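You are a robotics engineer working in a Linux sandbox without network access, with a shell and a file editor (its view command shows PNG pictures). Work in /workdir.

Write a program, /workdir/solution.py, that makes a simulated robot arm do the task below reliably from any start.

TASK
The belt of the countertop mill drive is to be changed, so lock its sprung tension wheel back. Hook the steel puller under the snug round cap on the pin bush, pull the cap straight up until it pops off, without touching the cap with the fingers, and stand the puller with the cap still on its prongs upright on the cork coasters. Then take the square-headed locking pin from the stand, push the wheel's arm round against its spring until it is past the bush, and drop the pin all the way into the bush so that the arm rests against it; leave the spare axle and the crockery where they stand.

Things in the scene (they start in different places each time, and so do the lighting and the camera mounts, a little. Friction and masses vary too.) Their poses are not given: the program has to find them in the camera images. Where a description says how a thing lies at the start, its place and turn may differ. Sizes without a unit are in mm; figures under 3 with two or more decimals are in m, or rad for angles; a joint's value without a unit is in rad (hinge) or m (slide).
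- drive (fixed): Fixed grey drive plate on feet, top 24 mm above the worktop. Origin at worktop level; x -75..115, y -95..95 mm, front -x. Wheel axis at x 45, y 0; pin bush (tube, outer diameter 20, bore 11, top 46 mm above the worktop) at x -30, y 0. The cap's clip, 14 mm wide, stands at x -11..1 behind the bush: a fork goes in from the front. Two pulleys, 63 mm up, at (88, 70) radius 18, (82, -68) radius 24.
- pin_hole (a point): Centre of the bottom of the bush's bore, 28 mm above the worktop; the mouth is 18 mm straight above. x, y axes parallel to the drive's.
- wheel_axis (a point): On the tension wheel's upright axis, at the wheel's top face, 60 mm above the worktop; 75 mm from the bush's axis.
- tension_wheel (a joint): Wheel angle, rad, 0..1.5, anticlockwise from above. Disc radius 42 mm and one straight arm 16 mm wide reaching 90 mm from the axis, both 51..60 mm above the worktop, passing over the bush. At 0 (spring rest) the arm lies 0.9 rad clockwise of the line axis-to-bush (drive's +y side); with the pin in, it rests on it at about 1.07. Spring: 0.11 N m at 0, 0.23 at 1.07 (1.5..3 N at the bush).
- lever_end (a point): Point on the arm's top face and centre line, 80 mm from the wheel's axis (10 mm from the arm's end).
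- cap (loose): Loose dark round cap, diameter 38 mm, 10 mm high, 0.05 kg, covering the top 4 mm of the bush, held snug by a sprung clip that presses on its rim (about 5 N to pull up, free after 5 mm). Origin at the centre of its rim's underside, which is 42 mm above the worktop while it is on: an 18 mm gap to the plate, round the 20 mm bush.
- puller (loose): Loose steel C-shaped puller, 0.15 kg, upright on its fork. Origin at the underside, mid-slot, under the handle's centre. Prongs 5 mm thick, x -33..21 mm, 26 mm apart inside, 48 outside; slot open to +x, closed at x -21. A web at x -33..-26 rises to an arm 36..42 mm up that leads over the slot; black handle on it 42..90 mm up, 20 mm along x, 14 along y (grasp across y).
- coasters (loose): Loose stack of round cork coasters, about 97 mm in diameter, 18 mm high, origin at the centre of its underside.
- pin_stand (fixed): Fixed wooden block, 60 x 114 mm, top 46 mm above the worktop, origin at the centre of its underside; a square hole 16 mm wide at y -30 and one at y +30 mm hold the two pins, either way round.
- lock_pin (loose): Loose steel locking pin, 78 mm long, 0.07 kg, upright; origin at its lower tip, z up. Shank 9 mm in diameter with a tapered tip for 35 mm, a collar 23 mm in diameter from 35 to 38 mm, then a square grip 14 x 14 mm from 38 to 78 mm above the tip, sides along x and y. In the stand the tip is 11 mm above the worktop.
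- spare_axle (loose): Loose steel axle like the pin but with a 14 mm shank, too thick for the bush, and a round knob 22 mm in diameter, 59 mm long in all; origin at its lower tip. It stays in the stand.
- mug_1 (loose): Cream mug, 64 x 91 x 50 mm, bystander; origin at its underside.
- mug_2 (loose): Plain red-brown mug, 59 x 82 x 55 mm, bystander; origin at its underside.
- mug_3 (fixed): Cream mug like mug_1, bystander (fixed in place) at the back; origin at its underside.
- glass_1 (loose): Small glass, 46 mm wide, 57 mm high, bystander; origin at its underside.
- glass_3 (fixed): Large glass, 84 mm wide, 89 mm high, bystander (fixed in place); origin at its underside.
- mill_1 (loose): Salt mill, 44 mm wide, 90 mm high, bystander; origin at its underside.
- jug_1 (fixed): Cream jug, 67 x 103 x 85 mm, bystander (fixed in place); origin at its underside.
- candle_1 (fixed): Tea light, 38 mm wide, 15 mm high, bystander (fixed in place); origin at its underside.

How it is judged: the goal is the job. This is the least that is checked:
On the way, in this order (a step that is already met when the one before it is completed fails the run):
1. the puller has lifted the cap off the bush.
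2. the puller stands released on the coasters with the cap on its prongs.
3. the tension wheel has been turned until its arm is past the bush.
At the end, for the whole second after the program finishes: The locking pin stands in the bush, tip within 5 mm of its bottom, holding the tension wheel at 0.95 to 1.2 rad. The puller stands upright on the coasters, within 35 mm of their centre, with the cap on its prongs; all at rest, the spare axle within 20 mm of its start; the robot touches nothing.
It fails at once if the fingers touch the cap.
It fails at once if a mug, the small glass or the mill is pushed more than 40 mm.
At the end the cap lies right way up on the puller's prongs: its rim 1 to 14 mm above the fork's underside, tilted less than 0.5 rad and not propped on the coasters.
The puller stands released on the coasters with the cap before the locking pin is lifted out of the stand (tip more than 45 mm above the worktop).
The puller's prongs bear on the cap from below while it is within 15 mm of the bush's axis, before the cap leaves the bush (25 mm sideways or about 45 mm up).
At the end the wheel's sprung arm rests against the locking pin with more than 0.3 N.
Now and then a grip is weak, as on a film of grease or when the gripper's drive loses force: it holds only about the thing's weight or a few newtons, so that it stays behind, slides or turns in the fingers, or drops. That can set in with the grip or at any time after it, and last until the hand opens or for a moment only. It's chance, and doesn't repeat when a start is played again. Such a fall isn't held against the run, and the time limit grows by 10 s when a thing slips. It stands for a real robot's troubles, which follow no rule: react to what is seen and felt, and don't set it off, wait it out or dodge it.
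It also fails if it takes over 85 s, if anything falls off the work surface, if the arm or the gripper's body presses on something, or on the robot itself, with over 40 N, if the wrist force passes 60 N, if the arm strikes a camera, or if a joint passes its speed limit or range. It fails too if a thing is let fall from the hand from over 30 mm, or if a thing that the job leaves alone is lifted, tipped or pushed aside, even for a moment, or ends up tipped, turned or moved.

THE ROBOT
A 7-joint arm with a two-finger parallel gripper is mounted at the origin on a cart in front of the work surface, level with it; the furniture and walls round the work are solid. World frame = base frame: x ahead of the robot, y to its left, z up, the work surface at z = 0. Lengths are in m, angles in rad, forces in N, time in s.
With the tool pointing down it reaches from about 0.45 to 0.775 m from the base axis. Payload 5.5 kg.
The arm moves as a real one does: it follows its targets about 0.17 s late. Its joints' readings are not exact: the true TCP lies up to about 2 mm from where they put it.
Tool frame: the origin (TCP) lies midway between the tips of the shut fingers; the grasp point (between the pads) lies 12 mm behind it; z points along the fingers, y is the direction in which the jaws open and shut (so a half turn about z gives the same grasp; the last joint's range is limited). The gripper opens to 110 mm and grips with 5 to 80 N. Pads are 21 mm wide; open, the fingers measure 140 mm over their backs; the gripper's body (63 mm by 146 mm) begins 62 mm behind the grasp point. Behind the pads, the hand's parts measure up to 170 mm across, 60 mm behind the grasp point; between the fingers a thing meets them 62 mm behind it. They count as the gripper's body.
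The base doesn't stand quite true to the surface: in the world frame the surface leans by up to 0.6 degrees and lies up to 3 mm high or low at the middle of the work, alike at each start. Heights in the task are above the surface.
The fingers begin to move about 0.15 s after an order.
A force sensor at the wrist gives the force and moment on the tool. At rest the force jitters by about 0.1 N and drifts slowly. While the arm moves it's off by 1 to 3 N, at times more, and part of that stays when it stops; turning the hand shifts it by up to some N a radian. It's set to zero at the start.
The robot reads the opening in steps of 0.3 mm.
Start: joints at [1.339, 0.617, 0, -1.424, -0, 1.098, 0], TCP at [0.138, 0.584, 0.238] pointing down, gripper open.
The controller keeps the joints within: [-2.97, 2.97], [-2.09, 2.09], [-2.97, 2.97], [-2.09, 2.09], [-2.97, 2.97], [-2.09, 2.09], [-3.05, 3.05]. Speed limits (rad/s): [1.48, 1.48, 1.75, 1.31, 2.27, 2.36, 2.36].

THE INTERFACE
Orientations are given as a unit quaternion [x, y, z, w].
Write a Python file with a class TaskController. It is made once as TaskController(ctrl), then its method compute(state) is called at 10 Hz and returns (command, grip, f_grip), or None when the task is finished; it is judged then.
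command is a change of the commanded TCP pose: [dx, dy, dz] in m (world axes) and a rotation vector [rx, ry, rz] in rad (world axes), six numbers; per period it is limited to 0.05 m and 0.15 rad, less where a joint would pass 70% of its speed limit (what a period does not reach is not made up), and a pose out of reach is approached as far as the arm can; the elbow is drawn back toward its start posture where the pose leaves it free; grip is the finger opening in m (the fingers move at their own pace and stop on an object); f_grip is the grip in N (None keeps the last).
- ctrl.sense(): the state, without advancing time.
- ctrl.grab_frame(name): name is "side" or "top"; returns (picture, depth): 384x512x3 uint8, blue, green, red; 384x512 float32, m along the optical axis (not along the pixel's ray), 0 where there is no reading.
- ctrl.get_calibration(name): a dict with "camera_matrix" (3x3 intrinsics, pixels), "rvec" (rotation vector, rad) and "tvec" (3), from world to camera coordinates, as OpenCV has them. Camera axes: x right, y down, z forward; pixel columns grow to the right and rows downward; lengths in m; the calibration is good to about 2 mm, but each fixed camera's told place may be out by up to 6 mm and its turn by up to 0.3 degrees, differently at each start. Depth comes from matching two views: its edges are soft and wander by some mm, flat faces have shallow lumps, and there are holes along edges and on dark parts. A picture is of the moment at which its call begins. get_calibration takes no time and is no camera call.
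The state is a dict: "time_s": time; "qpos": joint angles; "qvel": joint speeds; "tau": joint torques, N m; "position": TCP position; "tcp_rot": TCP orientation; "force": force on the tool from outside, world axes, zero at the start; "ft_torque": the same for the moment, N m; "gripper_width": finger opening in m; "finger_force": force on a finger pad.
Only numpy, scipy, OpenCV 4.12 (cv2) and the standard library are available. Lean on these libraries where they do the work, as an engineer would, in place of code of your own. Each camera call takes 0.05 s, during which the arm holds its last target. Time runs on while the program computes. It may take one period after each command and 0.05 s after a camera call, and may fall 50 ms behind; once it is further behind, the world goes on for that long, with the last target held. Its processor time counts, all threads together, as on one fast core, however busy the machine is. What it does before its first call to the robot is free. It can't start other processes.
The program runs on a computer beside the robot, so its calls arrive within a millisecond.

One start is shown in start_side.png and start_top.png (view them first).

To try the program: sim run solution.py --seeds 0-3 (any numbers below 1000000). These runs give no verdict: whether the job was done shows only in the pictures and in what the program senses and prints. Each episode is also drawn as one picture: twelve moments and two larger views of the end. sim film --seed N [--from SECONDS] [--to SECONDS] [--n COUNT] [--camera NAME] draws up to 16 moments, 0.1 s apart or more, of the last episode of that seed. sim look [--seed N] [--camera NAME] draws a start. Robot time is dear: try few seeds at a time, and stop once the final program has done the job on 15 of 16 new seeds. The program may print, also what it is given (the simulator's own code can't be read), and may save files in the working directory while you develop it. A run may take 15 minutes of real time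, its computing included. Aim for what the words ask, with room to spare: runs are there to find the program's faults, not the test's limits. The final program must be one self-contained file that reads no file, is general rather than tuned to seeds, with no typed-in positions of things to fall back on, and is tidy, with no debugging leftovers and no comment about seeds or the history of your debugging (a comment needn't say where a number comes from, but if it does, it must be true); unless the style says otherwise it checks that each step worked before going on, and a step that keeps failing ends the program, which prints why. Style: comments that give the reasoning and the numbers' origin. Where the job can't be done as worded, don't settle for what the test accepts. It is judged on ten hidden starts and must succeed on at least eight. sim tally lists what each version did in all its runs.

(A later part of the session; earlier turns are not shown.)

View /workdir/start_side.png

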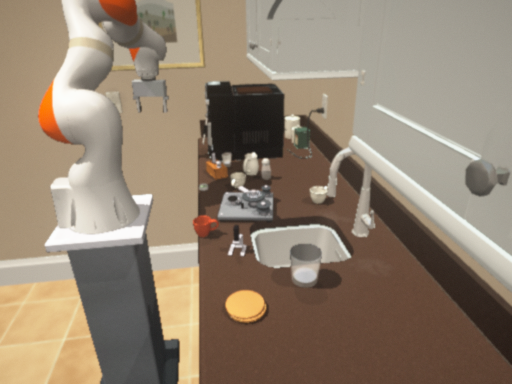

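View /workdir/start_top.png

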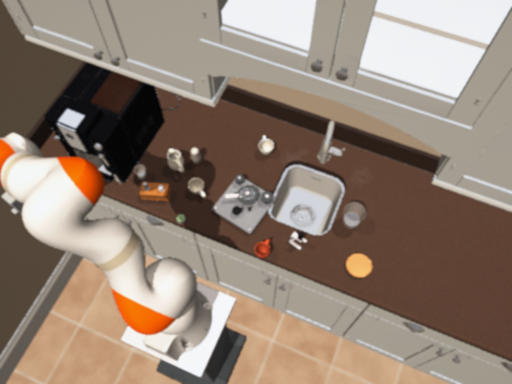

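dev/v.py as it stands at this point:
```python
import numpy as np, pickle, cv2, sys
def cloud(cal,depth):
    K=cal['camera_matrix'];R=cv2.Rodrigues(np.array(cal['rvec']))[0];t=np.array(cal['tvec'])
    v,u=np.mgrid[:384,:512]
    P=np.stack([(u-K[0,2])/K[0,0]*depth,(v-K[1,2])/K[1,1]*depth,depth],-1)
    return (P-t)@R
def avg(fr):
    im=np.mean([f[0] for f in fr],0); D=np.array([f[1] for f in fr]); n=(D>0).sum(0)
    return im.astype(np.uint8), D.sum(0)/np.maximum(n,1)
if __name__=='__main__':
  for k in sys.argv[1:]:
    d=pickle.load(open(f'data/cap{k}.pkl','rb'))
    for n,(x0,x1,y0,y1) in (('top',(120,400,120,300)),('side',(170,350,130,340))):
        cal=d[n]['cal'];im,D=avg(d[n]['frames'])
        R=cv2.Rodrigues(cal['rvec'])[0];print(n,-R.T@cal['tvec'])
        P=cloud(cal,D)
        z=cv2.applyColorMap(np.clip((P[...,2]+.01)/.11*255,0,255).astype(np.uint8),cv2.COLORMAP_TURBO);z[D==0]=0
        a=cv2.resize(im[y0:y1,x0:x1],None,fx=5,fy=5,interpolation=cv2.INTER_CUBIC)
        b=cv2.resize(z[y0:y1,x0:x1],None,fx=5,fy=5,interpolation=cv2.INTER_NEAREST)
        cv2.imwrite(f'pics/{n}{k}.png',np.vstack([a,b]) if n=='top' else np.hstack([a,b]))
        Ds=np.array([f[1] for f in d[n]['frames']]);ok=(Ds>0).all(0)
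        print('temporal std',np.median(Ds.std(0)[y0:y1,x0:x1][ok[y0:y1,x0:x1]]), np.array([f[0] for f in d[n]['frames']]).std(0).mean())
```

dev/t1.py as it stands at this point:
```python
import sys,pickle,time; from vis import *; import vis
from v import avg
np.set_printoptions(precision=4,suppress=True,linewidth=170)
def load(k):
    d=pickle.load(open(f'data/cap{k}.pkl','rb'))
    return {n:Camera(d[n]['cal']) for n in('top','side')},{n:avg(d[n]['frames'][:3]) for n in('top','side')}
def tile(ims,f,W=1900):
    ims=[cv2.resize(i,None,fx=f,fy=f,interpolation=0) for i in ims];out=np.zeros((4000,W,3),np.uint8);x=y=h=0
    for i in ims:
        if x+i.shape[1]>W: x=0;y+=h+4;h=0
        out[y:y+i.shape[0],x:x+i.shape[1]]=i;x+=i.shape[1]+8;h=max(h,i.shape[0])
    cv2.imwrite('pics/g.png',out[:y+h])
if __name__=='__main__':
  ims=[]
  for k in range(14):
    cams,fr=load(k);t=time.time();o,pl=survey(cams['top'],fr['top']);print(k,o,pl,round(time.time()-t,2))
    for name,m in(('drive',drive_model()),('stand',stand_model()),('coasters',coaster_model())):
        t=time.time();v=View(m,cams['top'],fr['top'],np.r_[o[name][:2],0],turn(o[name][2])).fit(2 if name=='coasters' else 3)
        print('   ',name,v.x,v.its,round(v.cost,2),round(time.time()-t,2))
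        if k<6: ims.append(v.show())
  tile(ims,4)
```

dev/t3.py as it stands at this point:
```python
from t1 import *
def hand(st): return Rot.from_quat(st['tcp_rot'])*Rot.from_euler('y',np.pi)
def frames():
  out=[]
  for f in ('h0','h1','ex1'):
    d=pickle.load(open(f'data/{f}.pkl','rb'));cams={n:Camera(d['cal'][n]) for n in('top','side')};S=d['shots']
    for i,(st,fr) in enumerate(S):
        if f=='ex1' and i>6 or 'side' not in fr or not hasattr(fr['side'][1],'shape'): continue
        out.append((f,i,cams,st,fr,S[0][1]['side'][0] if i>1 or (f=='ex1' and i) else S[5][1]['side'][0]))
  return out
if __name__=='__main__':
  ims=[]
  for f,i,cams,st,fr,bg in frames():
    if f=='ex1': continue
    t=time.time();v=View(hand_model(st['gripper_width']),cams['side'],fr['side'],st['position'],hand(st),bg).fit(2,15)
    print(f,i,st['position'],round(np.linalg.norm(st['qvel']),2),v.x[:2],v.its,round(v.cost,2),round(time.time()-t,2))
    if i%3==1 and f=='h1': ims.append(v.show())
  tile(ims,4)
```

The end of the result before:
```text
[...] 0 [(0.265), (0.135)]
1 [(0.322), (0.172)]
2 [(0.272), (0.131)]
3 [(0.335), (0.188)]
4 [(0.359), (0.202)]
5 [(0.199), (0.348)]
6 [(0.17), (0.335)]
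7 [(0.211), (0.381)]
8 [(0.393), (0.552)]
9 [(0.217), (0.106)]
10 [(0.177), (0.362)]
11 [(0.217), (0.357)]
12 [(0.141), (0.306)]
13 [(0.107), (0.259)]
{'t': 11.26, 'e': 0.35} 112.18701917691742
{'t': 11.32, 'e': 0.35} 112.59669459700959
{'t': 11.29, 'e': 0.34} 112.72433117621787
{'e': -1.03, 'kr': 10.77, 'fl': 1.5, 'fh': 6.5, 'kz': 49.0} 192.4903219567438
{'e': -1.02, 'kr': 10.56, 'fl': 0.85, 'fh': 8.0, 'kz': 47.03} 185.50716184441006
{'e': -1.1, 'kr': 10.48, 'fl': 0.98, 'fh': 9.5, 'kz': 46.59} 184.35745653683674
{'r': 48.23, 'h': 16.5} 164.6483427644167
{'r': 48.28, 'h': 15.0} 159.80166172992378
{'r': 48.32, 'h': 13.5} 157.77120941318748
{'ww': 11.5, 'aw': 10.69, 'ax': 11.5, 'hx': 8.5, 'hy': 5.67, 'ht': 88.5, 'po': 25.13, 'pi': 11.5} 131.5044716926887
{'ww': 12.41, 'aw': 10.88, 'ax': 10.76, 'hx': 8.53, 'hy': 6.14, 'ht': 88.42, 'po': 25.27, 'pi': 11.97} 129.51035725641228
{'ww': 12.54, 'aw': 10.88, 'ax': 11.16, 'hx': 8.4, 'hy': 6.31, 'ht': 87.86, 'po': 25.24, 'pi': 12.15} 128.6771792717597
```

```bash
cd /workdir; mkdir -p src; cat > src/a_vision.py <<'E'
import cv2
import numpy as np
from scipy import ndimage
from scipy.optimize import least_squares
from scipy.spatial import cKDTree
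from scipy.spatial.transform import Rotation as Rot

cv2.setNumThreads(1)  # processor time counts for all threads together

MM = 1e-3
UP = np.array([0.0, 0.0, 1.0])


class Setback(Exception):
    """A step did not work; the message says what was seen or felt."""


def turn(yaw, tilt=0.0):
    """Heading about the vertical, then a lean of the z axis toward that heading."""
    return Rot.from_euler("ZY", [yaw, tilt])


def wrap(angle):
    return (angle + np.pi) % (2 * np.pi) - np.pi


# ---------------------------------------------------------------- shapes

# Rough colours (blue, green, red) of each material's lit top and its sides, read off the
# pictures. They only seed the search: every fit works out the actual colours.
SHADES = {
    "steel": ((215, 215, 215), (110, 110, 110)),
    "black": ((25, 25, 25), (15, 15, 15)),
    "plate": ((170, 170, 170), (80, 80, 80)),
    "wood": ((60, 130, 220), (30, 75, 135)),
    "cork": ((95, 170, 235), (50, 100, 150)),
    "hand": ((120, 120, 120), (120, 120, 120)),
    None: ((0, 0, 0), (0, 0, 0)),  # hides what is behind it, but is left out of the fit
}


class Model:
    """A thing made of upright prisms, sizes in mm. Its anchor is the point that fits report.

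    Faces with the same material, direction and tag share one colour.
    """

    def __init__(self, anchor):
        self.anchor = np.array(anchor) * MM
        self.points = np.zeros((0, 3))
        self.outward = np.zeros((0, 3))
        self.faces = []

    def prism(self, outline, z, material, tag, round_sides):
        n, first = len(outline), len(self.points)
        points = np.vstack([np.c_[outline, np.full(n, height)] for height in z]) * MM
        centre = points.mean(0)
        outward = np.sign(points - centre)
        if round_sides:
            outward[:, :2] = (points - centre)[:, :2] / np.hypot(*(points - centre)[0, :2])
        self.points = np.vstack([self.points, points])
        self.outward = np.vstack([self.outward, outward])
        faces = [(np.arange(n), -UP), (np.arange(n) + n, UP)]
        for i in range(n):
            j = (i + 1) % n
            dx, dy = outline[j] - outline[i]
            faces.append((np.array([i, j, j + n, i + n]), np.array([dy, -dx, 0]) / np.hypot(dx, dy)))
        for corners, normal in faces:
            direction = (0.0, 0.0, 0.0) if round_sides and not normal[2] else tuple(normal + 0.0)
            self.faces.append((corners + first, normal, (material, direction, tag), z[0], centre))
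        return self

    def box(self, x, y, z, material, tag=0):
        (x0, x1), (y0, y1) = sorted(x), sorted(y)
        return self.prism(np.array([(x0, y0), (x1, y0), (x1, y1), (x0, y1)]), z, material, tag, False)

    def disc(self, x, y, radius, z, material, tag=0):
        a = np.linspace(0, 2 * np.pi, 24 if radius > 15 else 12, endpoint=False)
        return self.prism(np.c_[x + radius * np.cos(a), y + radius * np.sin(a)], z, material, tag, True)

    def visible_faces(self, eye):
        """(corners, colour key) of the faces turned to the eye, the hindmost first."""
        sense = 1 if eye[2] > 0 else -1
        faces = [f for f in self.faces if f[1] @ (eye - self.points[f[0][0]]) > 0]
        faces.sort(key=lambda f: (sense * f[3], -np.linalg.norm(f[4] - eye)))
        return [(f[0], f[2]) for f in faces]


# Sizes are the task's. Those it doesn't give (plate thickness, the stand's foot, the width of
# the puller's web and arm, details of the hand) were fitted to camera pictures.

def drive_model():
    """Only the plate's outline is fitted: the parts on it are mixed up with their shadows."""
    model = Model((20, 0, 24)).box((-75, 115), (-95, 95), (12.5, 24), "plate")
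    for x, y, radius, top in ((45, 0, 50, 66), (88, 70, 22, 66), (82, -68, 28, 66),
                              (-30, 0, 26, 52), (-5, 63, 14, 60), (10, -33, 14, 50)):
        model.disc(x, y, radius, (24, top), None)
    return model


def puller_model(with_cap=False):
    model = Model((-5, 0, 30))
    for side in (-1, 1):
        model.box((-21, 21), (13 * side, 24 * side), (0, 5), "steel", side)
    model.box((-33, -21), (-24, 24), (0, 5), "steel")
    model.box((-33, -26), (-12, 12), (5, 36), "steel")
    model.box((-33, 10), (-11, 11), (36, 42), "steel", 2)
    if with_cap:
        model.disc(0, 0, 19, (5, 15), "black", 1)
    return model.box((-10, 10), (-7, 7), (42, 90), "black")


def add_pin(model, y=0, tip=0, shank=True):
    if shank:
        model.disc(0, y, 4.5, (tip + 1, tip + 35), "steel", 1)
    model.disc(0, y, 11.5, (tip + 35, tip + 38), "steel")
    return model.box((-7, 7), (y - 7, y + 7), (tip + 38, tip + 78), "steel")


def stand_model():
    """The locking pin is in the hole at +y, the spare axle in the other."""
    model = Model((0, 0, 46)).box((-31, 31), (-58, 58), (0, 8), "wood", 1)
    model.box((-29, 29), (-56, 56), (8, 46), "wood")
    return add_pin(model, 30, 11, shank=False).disc(0, -30, 11, (46, 70), "steel")


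def coasters_model():
    return Model((0, 0, 18)).disc(0, 0, 48.5, (0, 18), "cork")


def hand_model(opening, fingers_only=False):
    """Origin at the TCP, z toward the wrist. Cut into patches, as the arm shades it unevenly."""
    inner = opening / 2 / MM
    body = None if fingers_only else "hand"
    model = Model((0, 0, 25 if fingers_only else 60))
    for side in (-1, 1):
        finger = (side * (inner + 3), side * (inner + 14.6))
        model.box((-10.5, 10.5), (side * inner, finger[0]), (0, 26), "black", side)
        model.box((-10.7, 10.7), finger, (0, 26), "hand", side)
        model.box((-10.7, 10.7), finger, (26, 75), "hand", 2 * side)
        model.box((-15, 15), (finger[0], side * (inner + 30)), (67, 75), None)
    edges = np.linspace(-72.5, 72.5, 4)
    for i in range(3):
        model.box((-24, 24), edges[i:i + 2], (75, 110), body, 3 + i)
        model.box((-24, 24), edges[i:i + 2], (110, 145), body, 6 + i)
    return model.disc(0, 0, 42, (145, 157), None).disc(0, 0, 52, (157, 195), None)


# ---------------------------------------------------------------- vision

class Camera:
    """A pinhole camera whose told pose can be corrected."""

    def __init__(self, calibration):
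        self.K = np.array(calibration["camera_matrix"], float)
        self.told_R = Rot.from_rotvec(np.ravel(calibration["rvec"])).as_matrix()
        self.told_place = -self.told_R.T @ np.ravel(calibration["tvec"])
        self.correct(np.zeros(6))

    def correct(self, error):
        self.R = cv2.Rodrigues(np.array(error[:3]))[0] @ self.told_R
        self.place = self.told_place + error[3:]

    def project(self, points):
        h = (points - self.place) @ (self.K @ self.R).T
        return h[..., :2] / h[..., 2:]

    def depth_of(self, points):
        return (points - self.place) @ self.R[2]

    def rays(self, uv):
        return np.concatenate([uv, np.ones_like(uv[..., :1])], -1) @ np.linalg.inv(self.K).T @ self.R

    def at_height(self, uv, z):
        rays = self.rays(np.asarray(uv, float))
        return self.place + rays * ((z - self.place[2]) / rays[..., 2:])

    def cloud(self, depth):
        v, u = np.indices(depth.shape, float)
        return self.place + self.rays(np.stack([u, v], -1)) * depth[..., None]


class View:
    """Fits a drawing of a model to one picture, to a fraction of a pixel.

    A pixel is 2 to 4 mm and depth is lumpy by several mm, so precise places come from the
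    colour picture: the model is drawn and blurred as the camera would, the faces' colours are
    solved for, and the drawing is shifted (and turned about `axis`) until it matches.
    """

    FINE = 5       # drawn pixels per camera pixel, each way
    BLUR = 0.83    # px; the cameras' blur, fitted to their pictures
    OUTLIER = 10   # grey levels; larger misfits (shadows, neighbours) lose their weight
    RIDGE = 0.3    # pull of SHADES, in pixels: it only matters for faces that barely show
    # A shadow dims the brown worktop without changing its hue, so that change counts less.
    BROWN = np.array([0.40, 0.52, 0.75])
    WEIGH = np.eye(3) - 0.75 * np.outer(BROWN, BROWN)

    def __init__(self, model, camera, frame, position, rotation, backdrop=None, axis=UP, pad=6):
        self.model, self.camera, self.rotation, self.axis = model, camera, rotation, axis
        self.centre = position + rotation.apply(model.anchor)
        picture, depth = frame
        points = position + rotation.apply(model.points)
        uv = camera.project(points)
        self.low = np.floor(uv.min(0)).astype(int) - pad
        high = np.ceil(uv.max(0)).astype(int) + pad + 1
        if np.any(self.low < 0) or np.any(high > picture.shape[1::-1]):
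            raise Setback("a thing is out of a camera's view")
        self.window = np.s_[self.low[1]:high[1], self.low[0]:high[0]]
        self.picture = picture[self.window].astype(np.float32)
        self.backdrop = None if backdrop is None else backdrop[self.window].astype(np.float32)
        self.hidden = (depth[self.window] > 0) & (depth[self.window] < camera.depth_of(points).min() - 0.04)
        self.faces = model.visible_faces(rotation.inv().apply(camera.place - position))
        keys = list(dict.fromkeys(key for _, key in self.faces))
        self.layer = {key: i + 1 for i, key in enumerate(keys)}  # layer 0 is the background
        self.ignored = [self.layer[key] for key in keys if key[0] is None]
        self.shades = np.array([SHADES[key[0]][int(rotation.apply(key[1])[2] < 0.5)] for key in keys], float)
        rows, columns = np.indices(np.multiply(self.hidden.shape, self.FINE)) // self.FINE
        self.bins = (rows * self.hidden.shape[1] + columns) * (len(keys) + 1)
        self.change = np.zeros(3)  # shift in columns and rows, turn about the axis

    @property
    def uv(self):
        return self.camera.project(self.centre) + self.change[:2]

    def draw(self, change):
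        """The share of each pixel that each layer covers."""
        # OpenCV fills half a drawn pixel past a polygon's edge; shrink the solids by as much.
        spill = 0.5 / self.FINE * self.camera.depth_of(self.centre) / self.camera.K[0, 0]
        local = self.model.points - self.model.anchor - spill * self.model.outward
        points = self.centre + (Rot.from_rotvec(self.axis * change[2]) * self.rotation).apply(local)
        uv = self.camera.project(points) + change[:2] - self.low
        fine = np.round(((uv + 0.5) * self.FINE - 0.5) * 16).astype(np.int32)
        canvas = np.zeros(self.bins.shape, np.uint8)
        for corners, key in self.faces:
            cv2.fillConvexPoly(canvas, fine[corners], self.layer[key], cv2.LINE_8, 4)
        shape = (*self.hidden.shape, len(self.layer) + 1)
        cover = np.bincount((self.bins + canvas).ravel(), minlength=np.prod(shape)).reshape(shape)
        return cv2.GaussianBlur(cover.astype(np.float32) / self.FINE ** 2, (5, 5), self.BLUR)

    def background(self, cover):
        """An earlier picture without the thing if there is one, else its surroundings spread inward."""
        if self.backdrop is not None:
            return self.backdrop
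        free = (~ndimage.binary_dilation(cover[..., 0] < 0.97)).astype(np.float32)
        known = np.dstack([self.picture * free[..., None], free])
        spread = cv2.GaussianBlur(known, (0, 0), 1.2) + 1e-3 * cv2.GaussianBlur(known, (0, 0), 5)
        return spread[..., :3] / (spread[..., 3:] + 1e-12)

    def fit(self, turning=True, rounds=12):
        """Robust Gauss-Newton; the colours are eliminated by linear least squares in each round."""
        steps = np.array([0.3, 0.3, 0.6 / max(self.hidden.shape)])[:3 if turning else 2]
        for count in range(rounds):
            cover = self.draw(self.change)
            ignored = cover[..., self.ignored].sum(-1)
            self.mask = mask = (ndimage.binary_dilation(1 - cover[..., 0] - ignored > 0.03, iterations=2)
                                & ~ndimage.binary_dilation(self.hidden) & (ignored < 0.1))
            if mask.sum() < 30:
                raise Setback("a thing is hidden from a camera")
            behind = self.background(cover)[mask]
            faces = cover[mask][:, 1:]
            target = self.picture[mask] - cover[mask][:, :1] * behind
            weight = np.ones((len(faces), 1))
            for _ in range(3):
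                normal = faces.T @ (faces * weight) + self.RIDGE * np.eye(faces.shape[1])
                colours = np.linalg.solve(normal, faces.T @ (target * weight) + self.RIDGE * self.shades)
                residual = (target - faces @ colours) @ self.WEIGH
                misfit = (residual ** 2).sum(1, keepdims=True) / self.OUTLIER ** 2
                weight = 1 / (1 + misfit / (4 if count < 2 else 1))  # lenient at first, to pull in
            down, right = np.gradient(cover, axis=(0, 1))
            slopes = [-right, -down]
            if turning:
                nudge = np.array([0, 0, steps[2]])
                slopes.append((self.draw(self.change + nudge) - self.draw(self.change - nudge)) / (2 * steps[2]))
            J = np.hstack([(s[mask][:, :1] * behind + s[mask][:, 1:] @ colours) @ self.WEIGH for s in slopes])
            J = (J - faces @ np.linalg.solve(normal, faces.T @ (J * weight))) * np.sqrt(weight)
            J = np.stack([part.ravel() for part in np.hsplit(J, len(steps))], 1)
            step = np.linalg.solve(J.T @ J + np.diag(steps ** -2), J.T @ (residual * np.sqrt(weight)).ravel())
            self.change[:len(steps)] += np.clip(step, -3 * steps, 3 * steps)
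            if count > 1 and np.all(abs(step) < 0.1 * steps):
                break
        self.cost = np.log1p(misfit).mean()
        self.colours = colours
        self.residual = residual
        # Standard error of the shift for an OUTLIER-sized misfit: large when little of it shows.
        self.doubt = self.OUTLIER * np.sqrt(np.diag(np.linalg.inv(J.T @ J + np.diag(steps ** -2))))
        return self

    def match(self, reach):
        """Shift by up to `reach` px (at most the pad) to the best correlation, and return that."""
        cover = self.draw(self.change)[reach:-reach, reach:-reach]
        template = (cover @ np.vstack([np.median(self.picture, (0, 1)), self.shades])).astype(np.float32)
        _, score, _, at = cv2.minMaxLoc(cv2.matchTemplate(self.picture, template, cv2.TM_CCOEFF_NORMED))
        self.change[:2] += np.subtract(at, reach)
        return score


def blobs(mask, least):
    """Connected regions of at least so many pixels, the largest first."""
    _, labels, stats, _ = cv2.connectedComponentsWithStats(mask.astype(np.uint8))
    areas = stats[:, cv2.CC_STAT_AREA]
    return [labels == i for i in 1 + np.argsort(-areas[1:]) if areas[i] >= least]


def pixels(mask):
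    return np.argwhere(mask)[:, ::-1].astype(float)


class Survey:
    """Finds things roughly, by colour and height, in one frame of the top camera."""

    def __init__(self, camera, frame):
        self.camera, self.frame = camera, frame
        picture, depth = frame
        self.points = points = camera.cloud(depth)
        self.blue, self.green, self.red = np.moveaxis(picture.astype(float) + 1, -1, 0)
        # In front of the cart, within the arm's reach, and no taller than the things listed.
        self.area = ((depth > 0) & (points[..., 0] > 0.25) & (abs(points[..., 2]) < 0.16)
                     & (np.hypot(points[..., 0], points[..., 1]) < 0.85))
        worktop = self.area & (abs(points[..., 2]) < 0.02) & (self.blue < 0.8 * self.red) & (self.red < 140)
        plane = np.linalg.lstsq(np.c_[points[worktop][:, :2], np.ones(worktop.sum())],
                                points[worktop][:, 2], rcond=None)[0]
        self.height = points[..., 2] - points[..., :2] @ plane[:2] - plane[2]
        self.worktop_red = np.median(self.red[worktop])
        self.orange = (self.area & (self.red > 1.6 * self.worktop_red)
                       & (self.blue < 0.55 * self.red) & (self.green > 0.45 * self.red))

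    def rectangle(self, mask, z):
        centre, size, angle = cv2.minAreaRect(self.camera.at_height(pixels(mask), z)[:, :2].astype(np.float32))
        return np.array(centre), size, np.radians(angle)

    def drive(self):
        grey = self.area & (self.blue > 0.75 * self.red) & (self.height > 0.012) & (self.height < 0.075)
        for plate in blobs(ndimage.binary_opening(grey, iterations=2), 800):
            centre, _, angle = self.rectangle(ndimage.binary_opening(plate & (self.height < 0.034)), 0.024)
            # The wheel and the pulleys stand on the plate's back half.
            back = self.points[plate & (self.height > 0.05)][:, :2].mean(0) - centre
            yaw = max(angle + np.arange(4) * np.pi / 2, key=lambda a: back @ [np.cos(a), np.sin(a)])
            return np.r_[centre - turn(yaw).apply([0.02, 0, 0])[:2], wrap(yaw)]
        raise Setback("the drive is not to be seen")

    def coasters(self):
        for cork in blobs(self.orange & (self.height < 0.03), 200):
            return np.r_[self.camera.at_height(pixels(cork), 0.018).mean(0)[:2], 0]
        raise Setback("the coasters are not to be seen")

    def stand(self):
        for wood in blobs(self.orange & (self.height > 0.031), 120):
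            centre, size, angle = self.rectangle(wood, 0.046)
            return np.r_[centre, angle + (np.pi / 2 if size[0] > size[1] else 0)]
        raise Setback("the pin stand is not to be seen")

    def handles(self):
        """Small raised black spots: candidates for the puller's handle, as pixels."""
        dark = self.area & (self.frame[0].max(2) < 0.7 * self.worktop_red) & (self.height > 0.035)
        return [pixels(spot).mean(0) for spot in blobs(dark, 3) if spot.sum() < 100]


class Scene:
    """Where things are in the arm's own frame.

    The told camera poses can put a thing over 10 mm off, and the pin has 1 mm of play. So both
    cameras, the worktop's plane and the things' poses are adjusted together to agree with
    sightings of the things and of the hand, whose place the arm reports.
    """

    # Standard deviations, about 0.6 of the task's bounds: a camera's turn (0.3 degrees) and
    # place (6 mm); the worktop's lean (0.6 degrees) and height (3 mm).
    SPREAD = np.array(2 * ([0.003] * 3 + [0.0035] * 3) + [0.006, 0.006, 0.002])
    MIDDLE = np.array([0.5, 0.0])  # of the arm's working area; the worktop's height is taken here

    def __init__(self, cameras):
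        self.cameras = cameras
        self.errors = np.zeros(len(self.SPREAD))
        self.poses = {}        # name: x, y, yaw
        self.thing_seen = []   # camera, name, anchor, uv, yaw, their standard deviations
        self.hand_seen = []    # camera, point, uv, its standard deviation

    def floor(self, xy):
        return self.errors[12:14] @ (xy[:2] - self.MIDDLE) + self.errors[14]

    def point(self, name, local_mm):
        x, y, yaw = self.poses[name]
        lx, ly, lz = np.multiply(local_mm, MM)
        xy = np.array([x + lx * np.cos(yaw) - ly * np.sin(yaw), y + lx * np.sin(yaw) + ly * np.cos(yaw)])
        return np.r_[xy, self.floor(xy) + lz]

    def yaw(self, name):
        return self.poses[name][2]

    def fit(self, model, camera, frame, pose, base=0.0, turning=True):
        """Refine the pose of a thing standing `base` above the worktop, from one picture."""
        for _ in range(2):  # the second pass draws it from the improved pose
            z = self.floor(pose) + base
            view = View(model, camera, frame, np.r_[pose[:2], z], turn(pose[2])).fit(turning)
            yaw = pose[2] + view.change[2]
            pose = np.r_[(camera.at_height(view.uv, z + model.anchor[2]) - turn(yaw).apply(model.anchor))[:2], yaw]
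        return pose, view

    def note_thing(self, name, pose, view, sigma):
        self.poses.setdefault(name, pose)
        yaw_sigma = np.hypot(sigma / max(view.hidden.shape), view.doubt[2]) if len(view.doubt) > 2 else 10.0
        self.thing_seen.append((view.camera, name, view.model.anchor / MM, view.uv, pose[2],
                                np.hypot(sigma, view.doubt[:2]), yaw_sigma))

    def note_hand(self, view, sigma):
        self.hand_seen.append((view.camera, view.centre, view.uv, np.hypot(sigma, view.doubt[:2])))

    def adjust(self):
        names = list(self.poses)

        def residuals(x):
            self.errors = x[:15] * self.SPREAD
            self.poses = dict(zip(names, x[15:].reshape(-1, 3) * MM))
            for camera, error in zip(self.cameras, (self.errors[:6], self.errors[6:12])):
                camera.correct(error)
            out = [x[:15]]
            for camera, point, uv, sigma in self.hand_seen:
                out.append((camera.project(point) - uv) / sigma)
            for camera, name, anchor, uv, yaw, sigma, yaw_sigma in self.thing_seen:
                out.append((camera.project(self.point(name, anchor)) - uv) / sigma)
                out.append([wrap(self.yaw(name) - yaw) / yaw_sigma])
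            return np.concatenate(out)

        start = np.r_[self.errors / self.SPREAD, np.ravel([self.poses[name] for name in names]) / MM]
        best = least_squares(residuals, start, loss="soft_l1", f_scale=2.0, x_scale="jac", ftol=1e-3, max_nfev=15)
        self.res = residuals(best.x)
E
cat > dev/t6.py <<'E'
import sys,pickle,time;sys.path.insert(0,'src');from a_vision import *
from v import avg
from t1 import tile
np.set_printoptions(precision=2,suppress=True,linewidth=170)
def show(v):
    res=v.picture*0;res[v.mask]=128+3*v.residual
    return np.clip(np.hstack([v.picture,res]),0,255).astype(np.uint8)
def hand(st): return Rot.from_quat(st['tcp_rot'])*Rot.from_euler('y',np.pi)
if __name__=='__main__':
 ims=[]
 for f in('h0','h1'):
  d=pickle.load(open(f'data/{f}.pkl','rb'));S=d['shots'];top,side=Camera(d['cal']['top']),Camera(d['cal']['side'])
  for a,b in((6,7),(9,10),(12,13),(15,16)):
    for i,j in((a,b),(b,a)):
        st,fr=S[i];o=[]
        for fo,bg in((True,S[j][1]['top'][0]),(True,None),(False,None)):
            v=View(hand_model(st['gripper_width'],fo),top,fr['top'],st['position'],hand(st),bg,pad=8);v.fit(False,20);o+=[v.change[:2],v.doubt,round(float(v.cost),2)]
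            if a==9: ims.append(show(v))
        print(f,i,*o)
 tile(ims,4)
E
python3 dev/t6.py
```

View /workdir/pics/g.png

```text
h0 6 [ 0.18 -1.  ] [0.11 0.17] 0.1 [ 0.14 -0.77] [0.11 0.17] 0.15 [ 0.01 -1.  ] [0.09 0.1 ] 0.27
h0 7 [ 0.16 -1.12] [0.1  0.16] 0.2 [ 0.19 -1.21] [0.1  0.17] 0.15 [ 0.15 -1.2 ] [0.09 0.09] 0.24
h0 9 [ 0.13 -1.17] [0.1  0.15] 0.17 [ 0.14 -1.  ] [0.09 0.16] 0.12 [ 0.02 -1.46] [0.07 0.11] 0.38
h0 10 [ 0.28 -1.28] [0.13 0.17] 0.07 [ 0.33 -1.45] [0.13 0.19] 0.16 [ 0.04 -1.49] [0.08 0.1 ] 0.28
h0 12 [ 0.45 -1.08] [0.12 0.21] 0.07 [ 0.16 -0.72] [0.13 0.26] 0.31 [ 0.58 -1.05] [0.08 0.12] 0.19
h0 13 [ 0.44 -1.27] [0.1  0.17] 0.06 [ 0.13 -1.48] [0.13 0.2 ] 0.22 [ 0.34 -1.65] [0.09 0.12] 0.2
h0 15 [ 0.36 -0.74] [0.11 0.15] 0.14 [ 0.34 -0.68] [0.11 0.15] 0.08 [ 0.57 -1.  ] [0.07 0.08] 0.13
h0 16 [ 0.2  -0.94] [0.13 0.19] 0.06 [ 0.16 -0.92] [0.13 0.19] 0.05 [ 0.46 -0.99] [0.08 0.08] 0.15
h1 6 [-3.11  0.6 ] [0.1  0.15] 0.13 [ 1.35 -1.07] [0.14 0.3 ] 0.35 [-2.98  0.68] [0.08 0.08] 0.26
h1 7 [-3.13  0.57] [0.13 0.21] 0.22 [-3.12  0.61] [0.12 0.23] 0.18 [-2.87  0.53] [0.09 0.07] 0.27
h1 9 [-3.17  0.48] [0.1  0.15] 0.21 [-3.21  0.5 ] [0.1  0.15] 0.1 [-3.03  0.48] [0.07 0.07] 0.18
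h1 10 [-3.23  0.72] [0.1  0.15] 0.13 [-3.26  0.68] [0.1  0.14] 0.09 [-3.02  0.61] [0.06 0.07] 0.18
h1 12 [-2.78  0.76] [0.09 0.15] 0.13 [-2.9   0.74] [0.11 0.24] 0.41 [-2.62  0.41] [0.06 0.08] 0.31
h1 13 [-2.98  0.57] [0.09 0.2 ] 0.12 [-3.06  0.94] [0.1  0.19] 0.28 [-2.76  0.55] [0.06 0.08] 0.31
h1 15 [-3.18  0.48] [0.1  0.15] 0.16 [-3.22  0.56] [0.11 0.15] 0.09 [-3.06  0.52] [0.08 0.07] 0.24
h1 16 [-3.23  0.34] [0.1  0.13] 0.09 [-3.25  0.33] [0.11 0.14] 0.07 [-3.12  0.51] [0.07 0.07] 0.24
```

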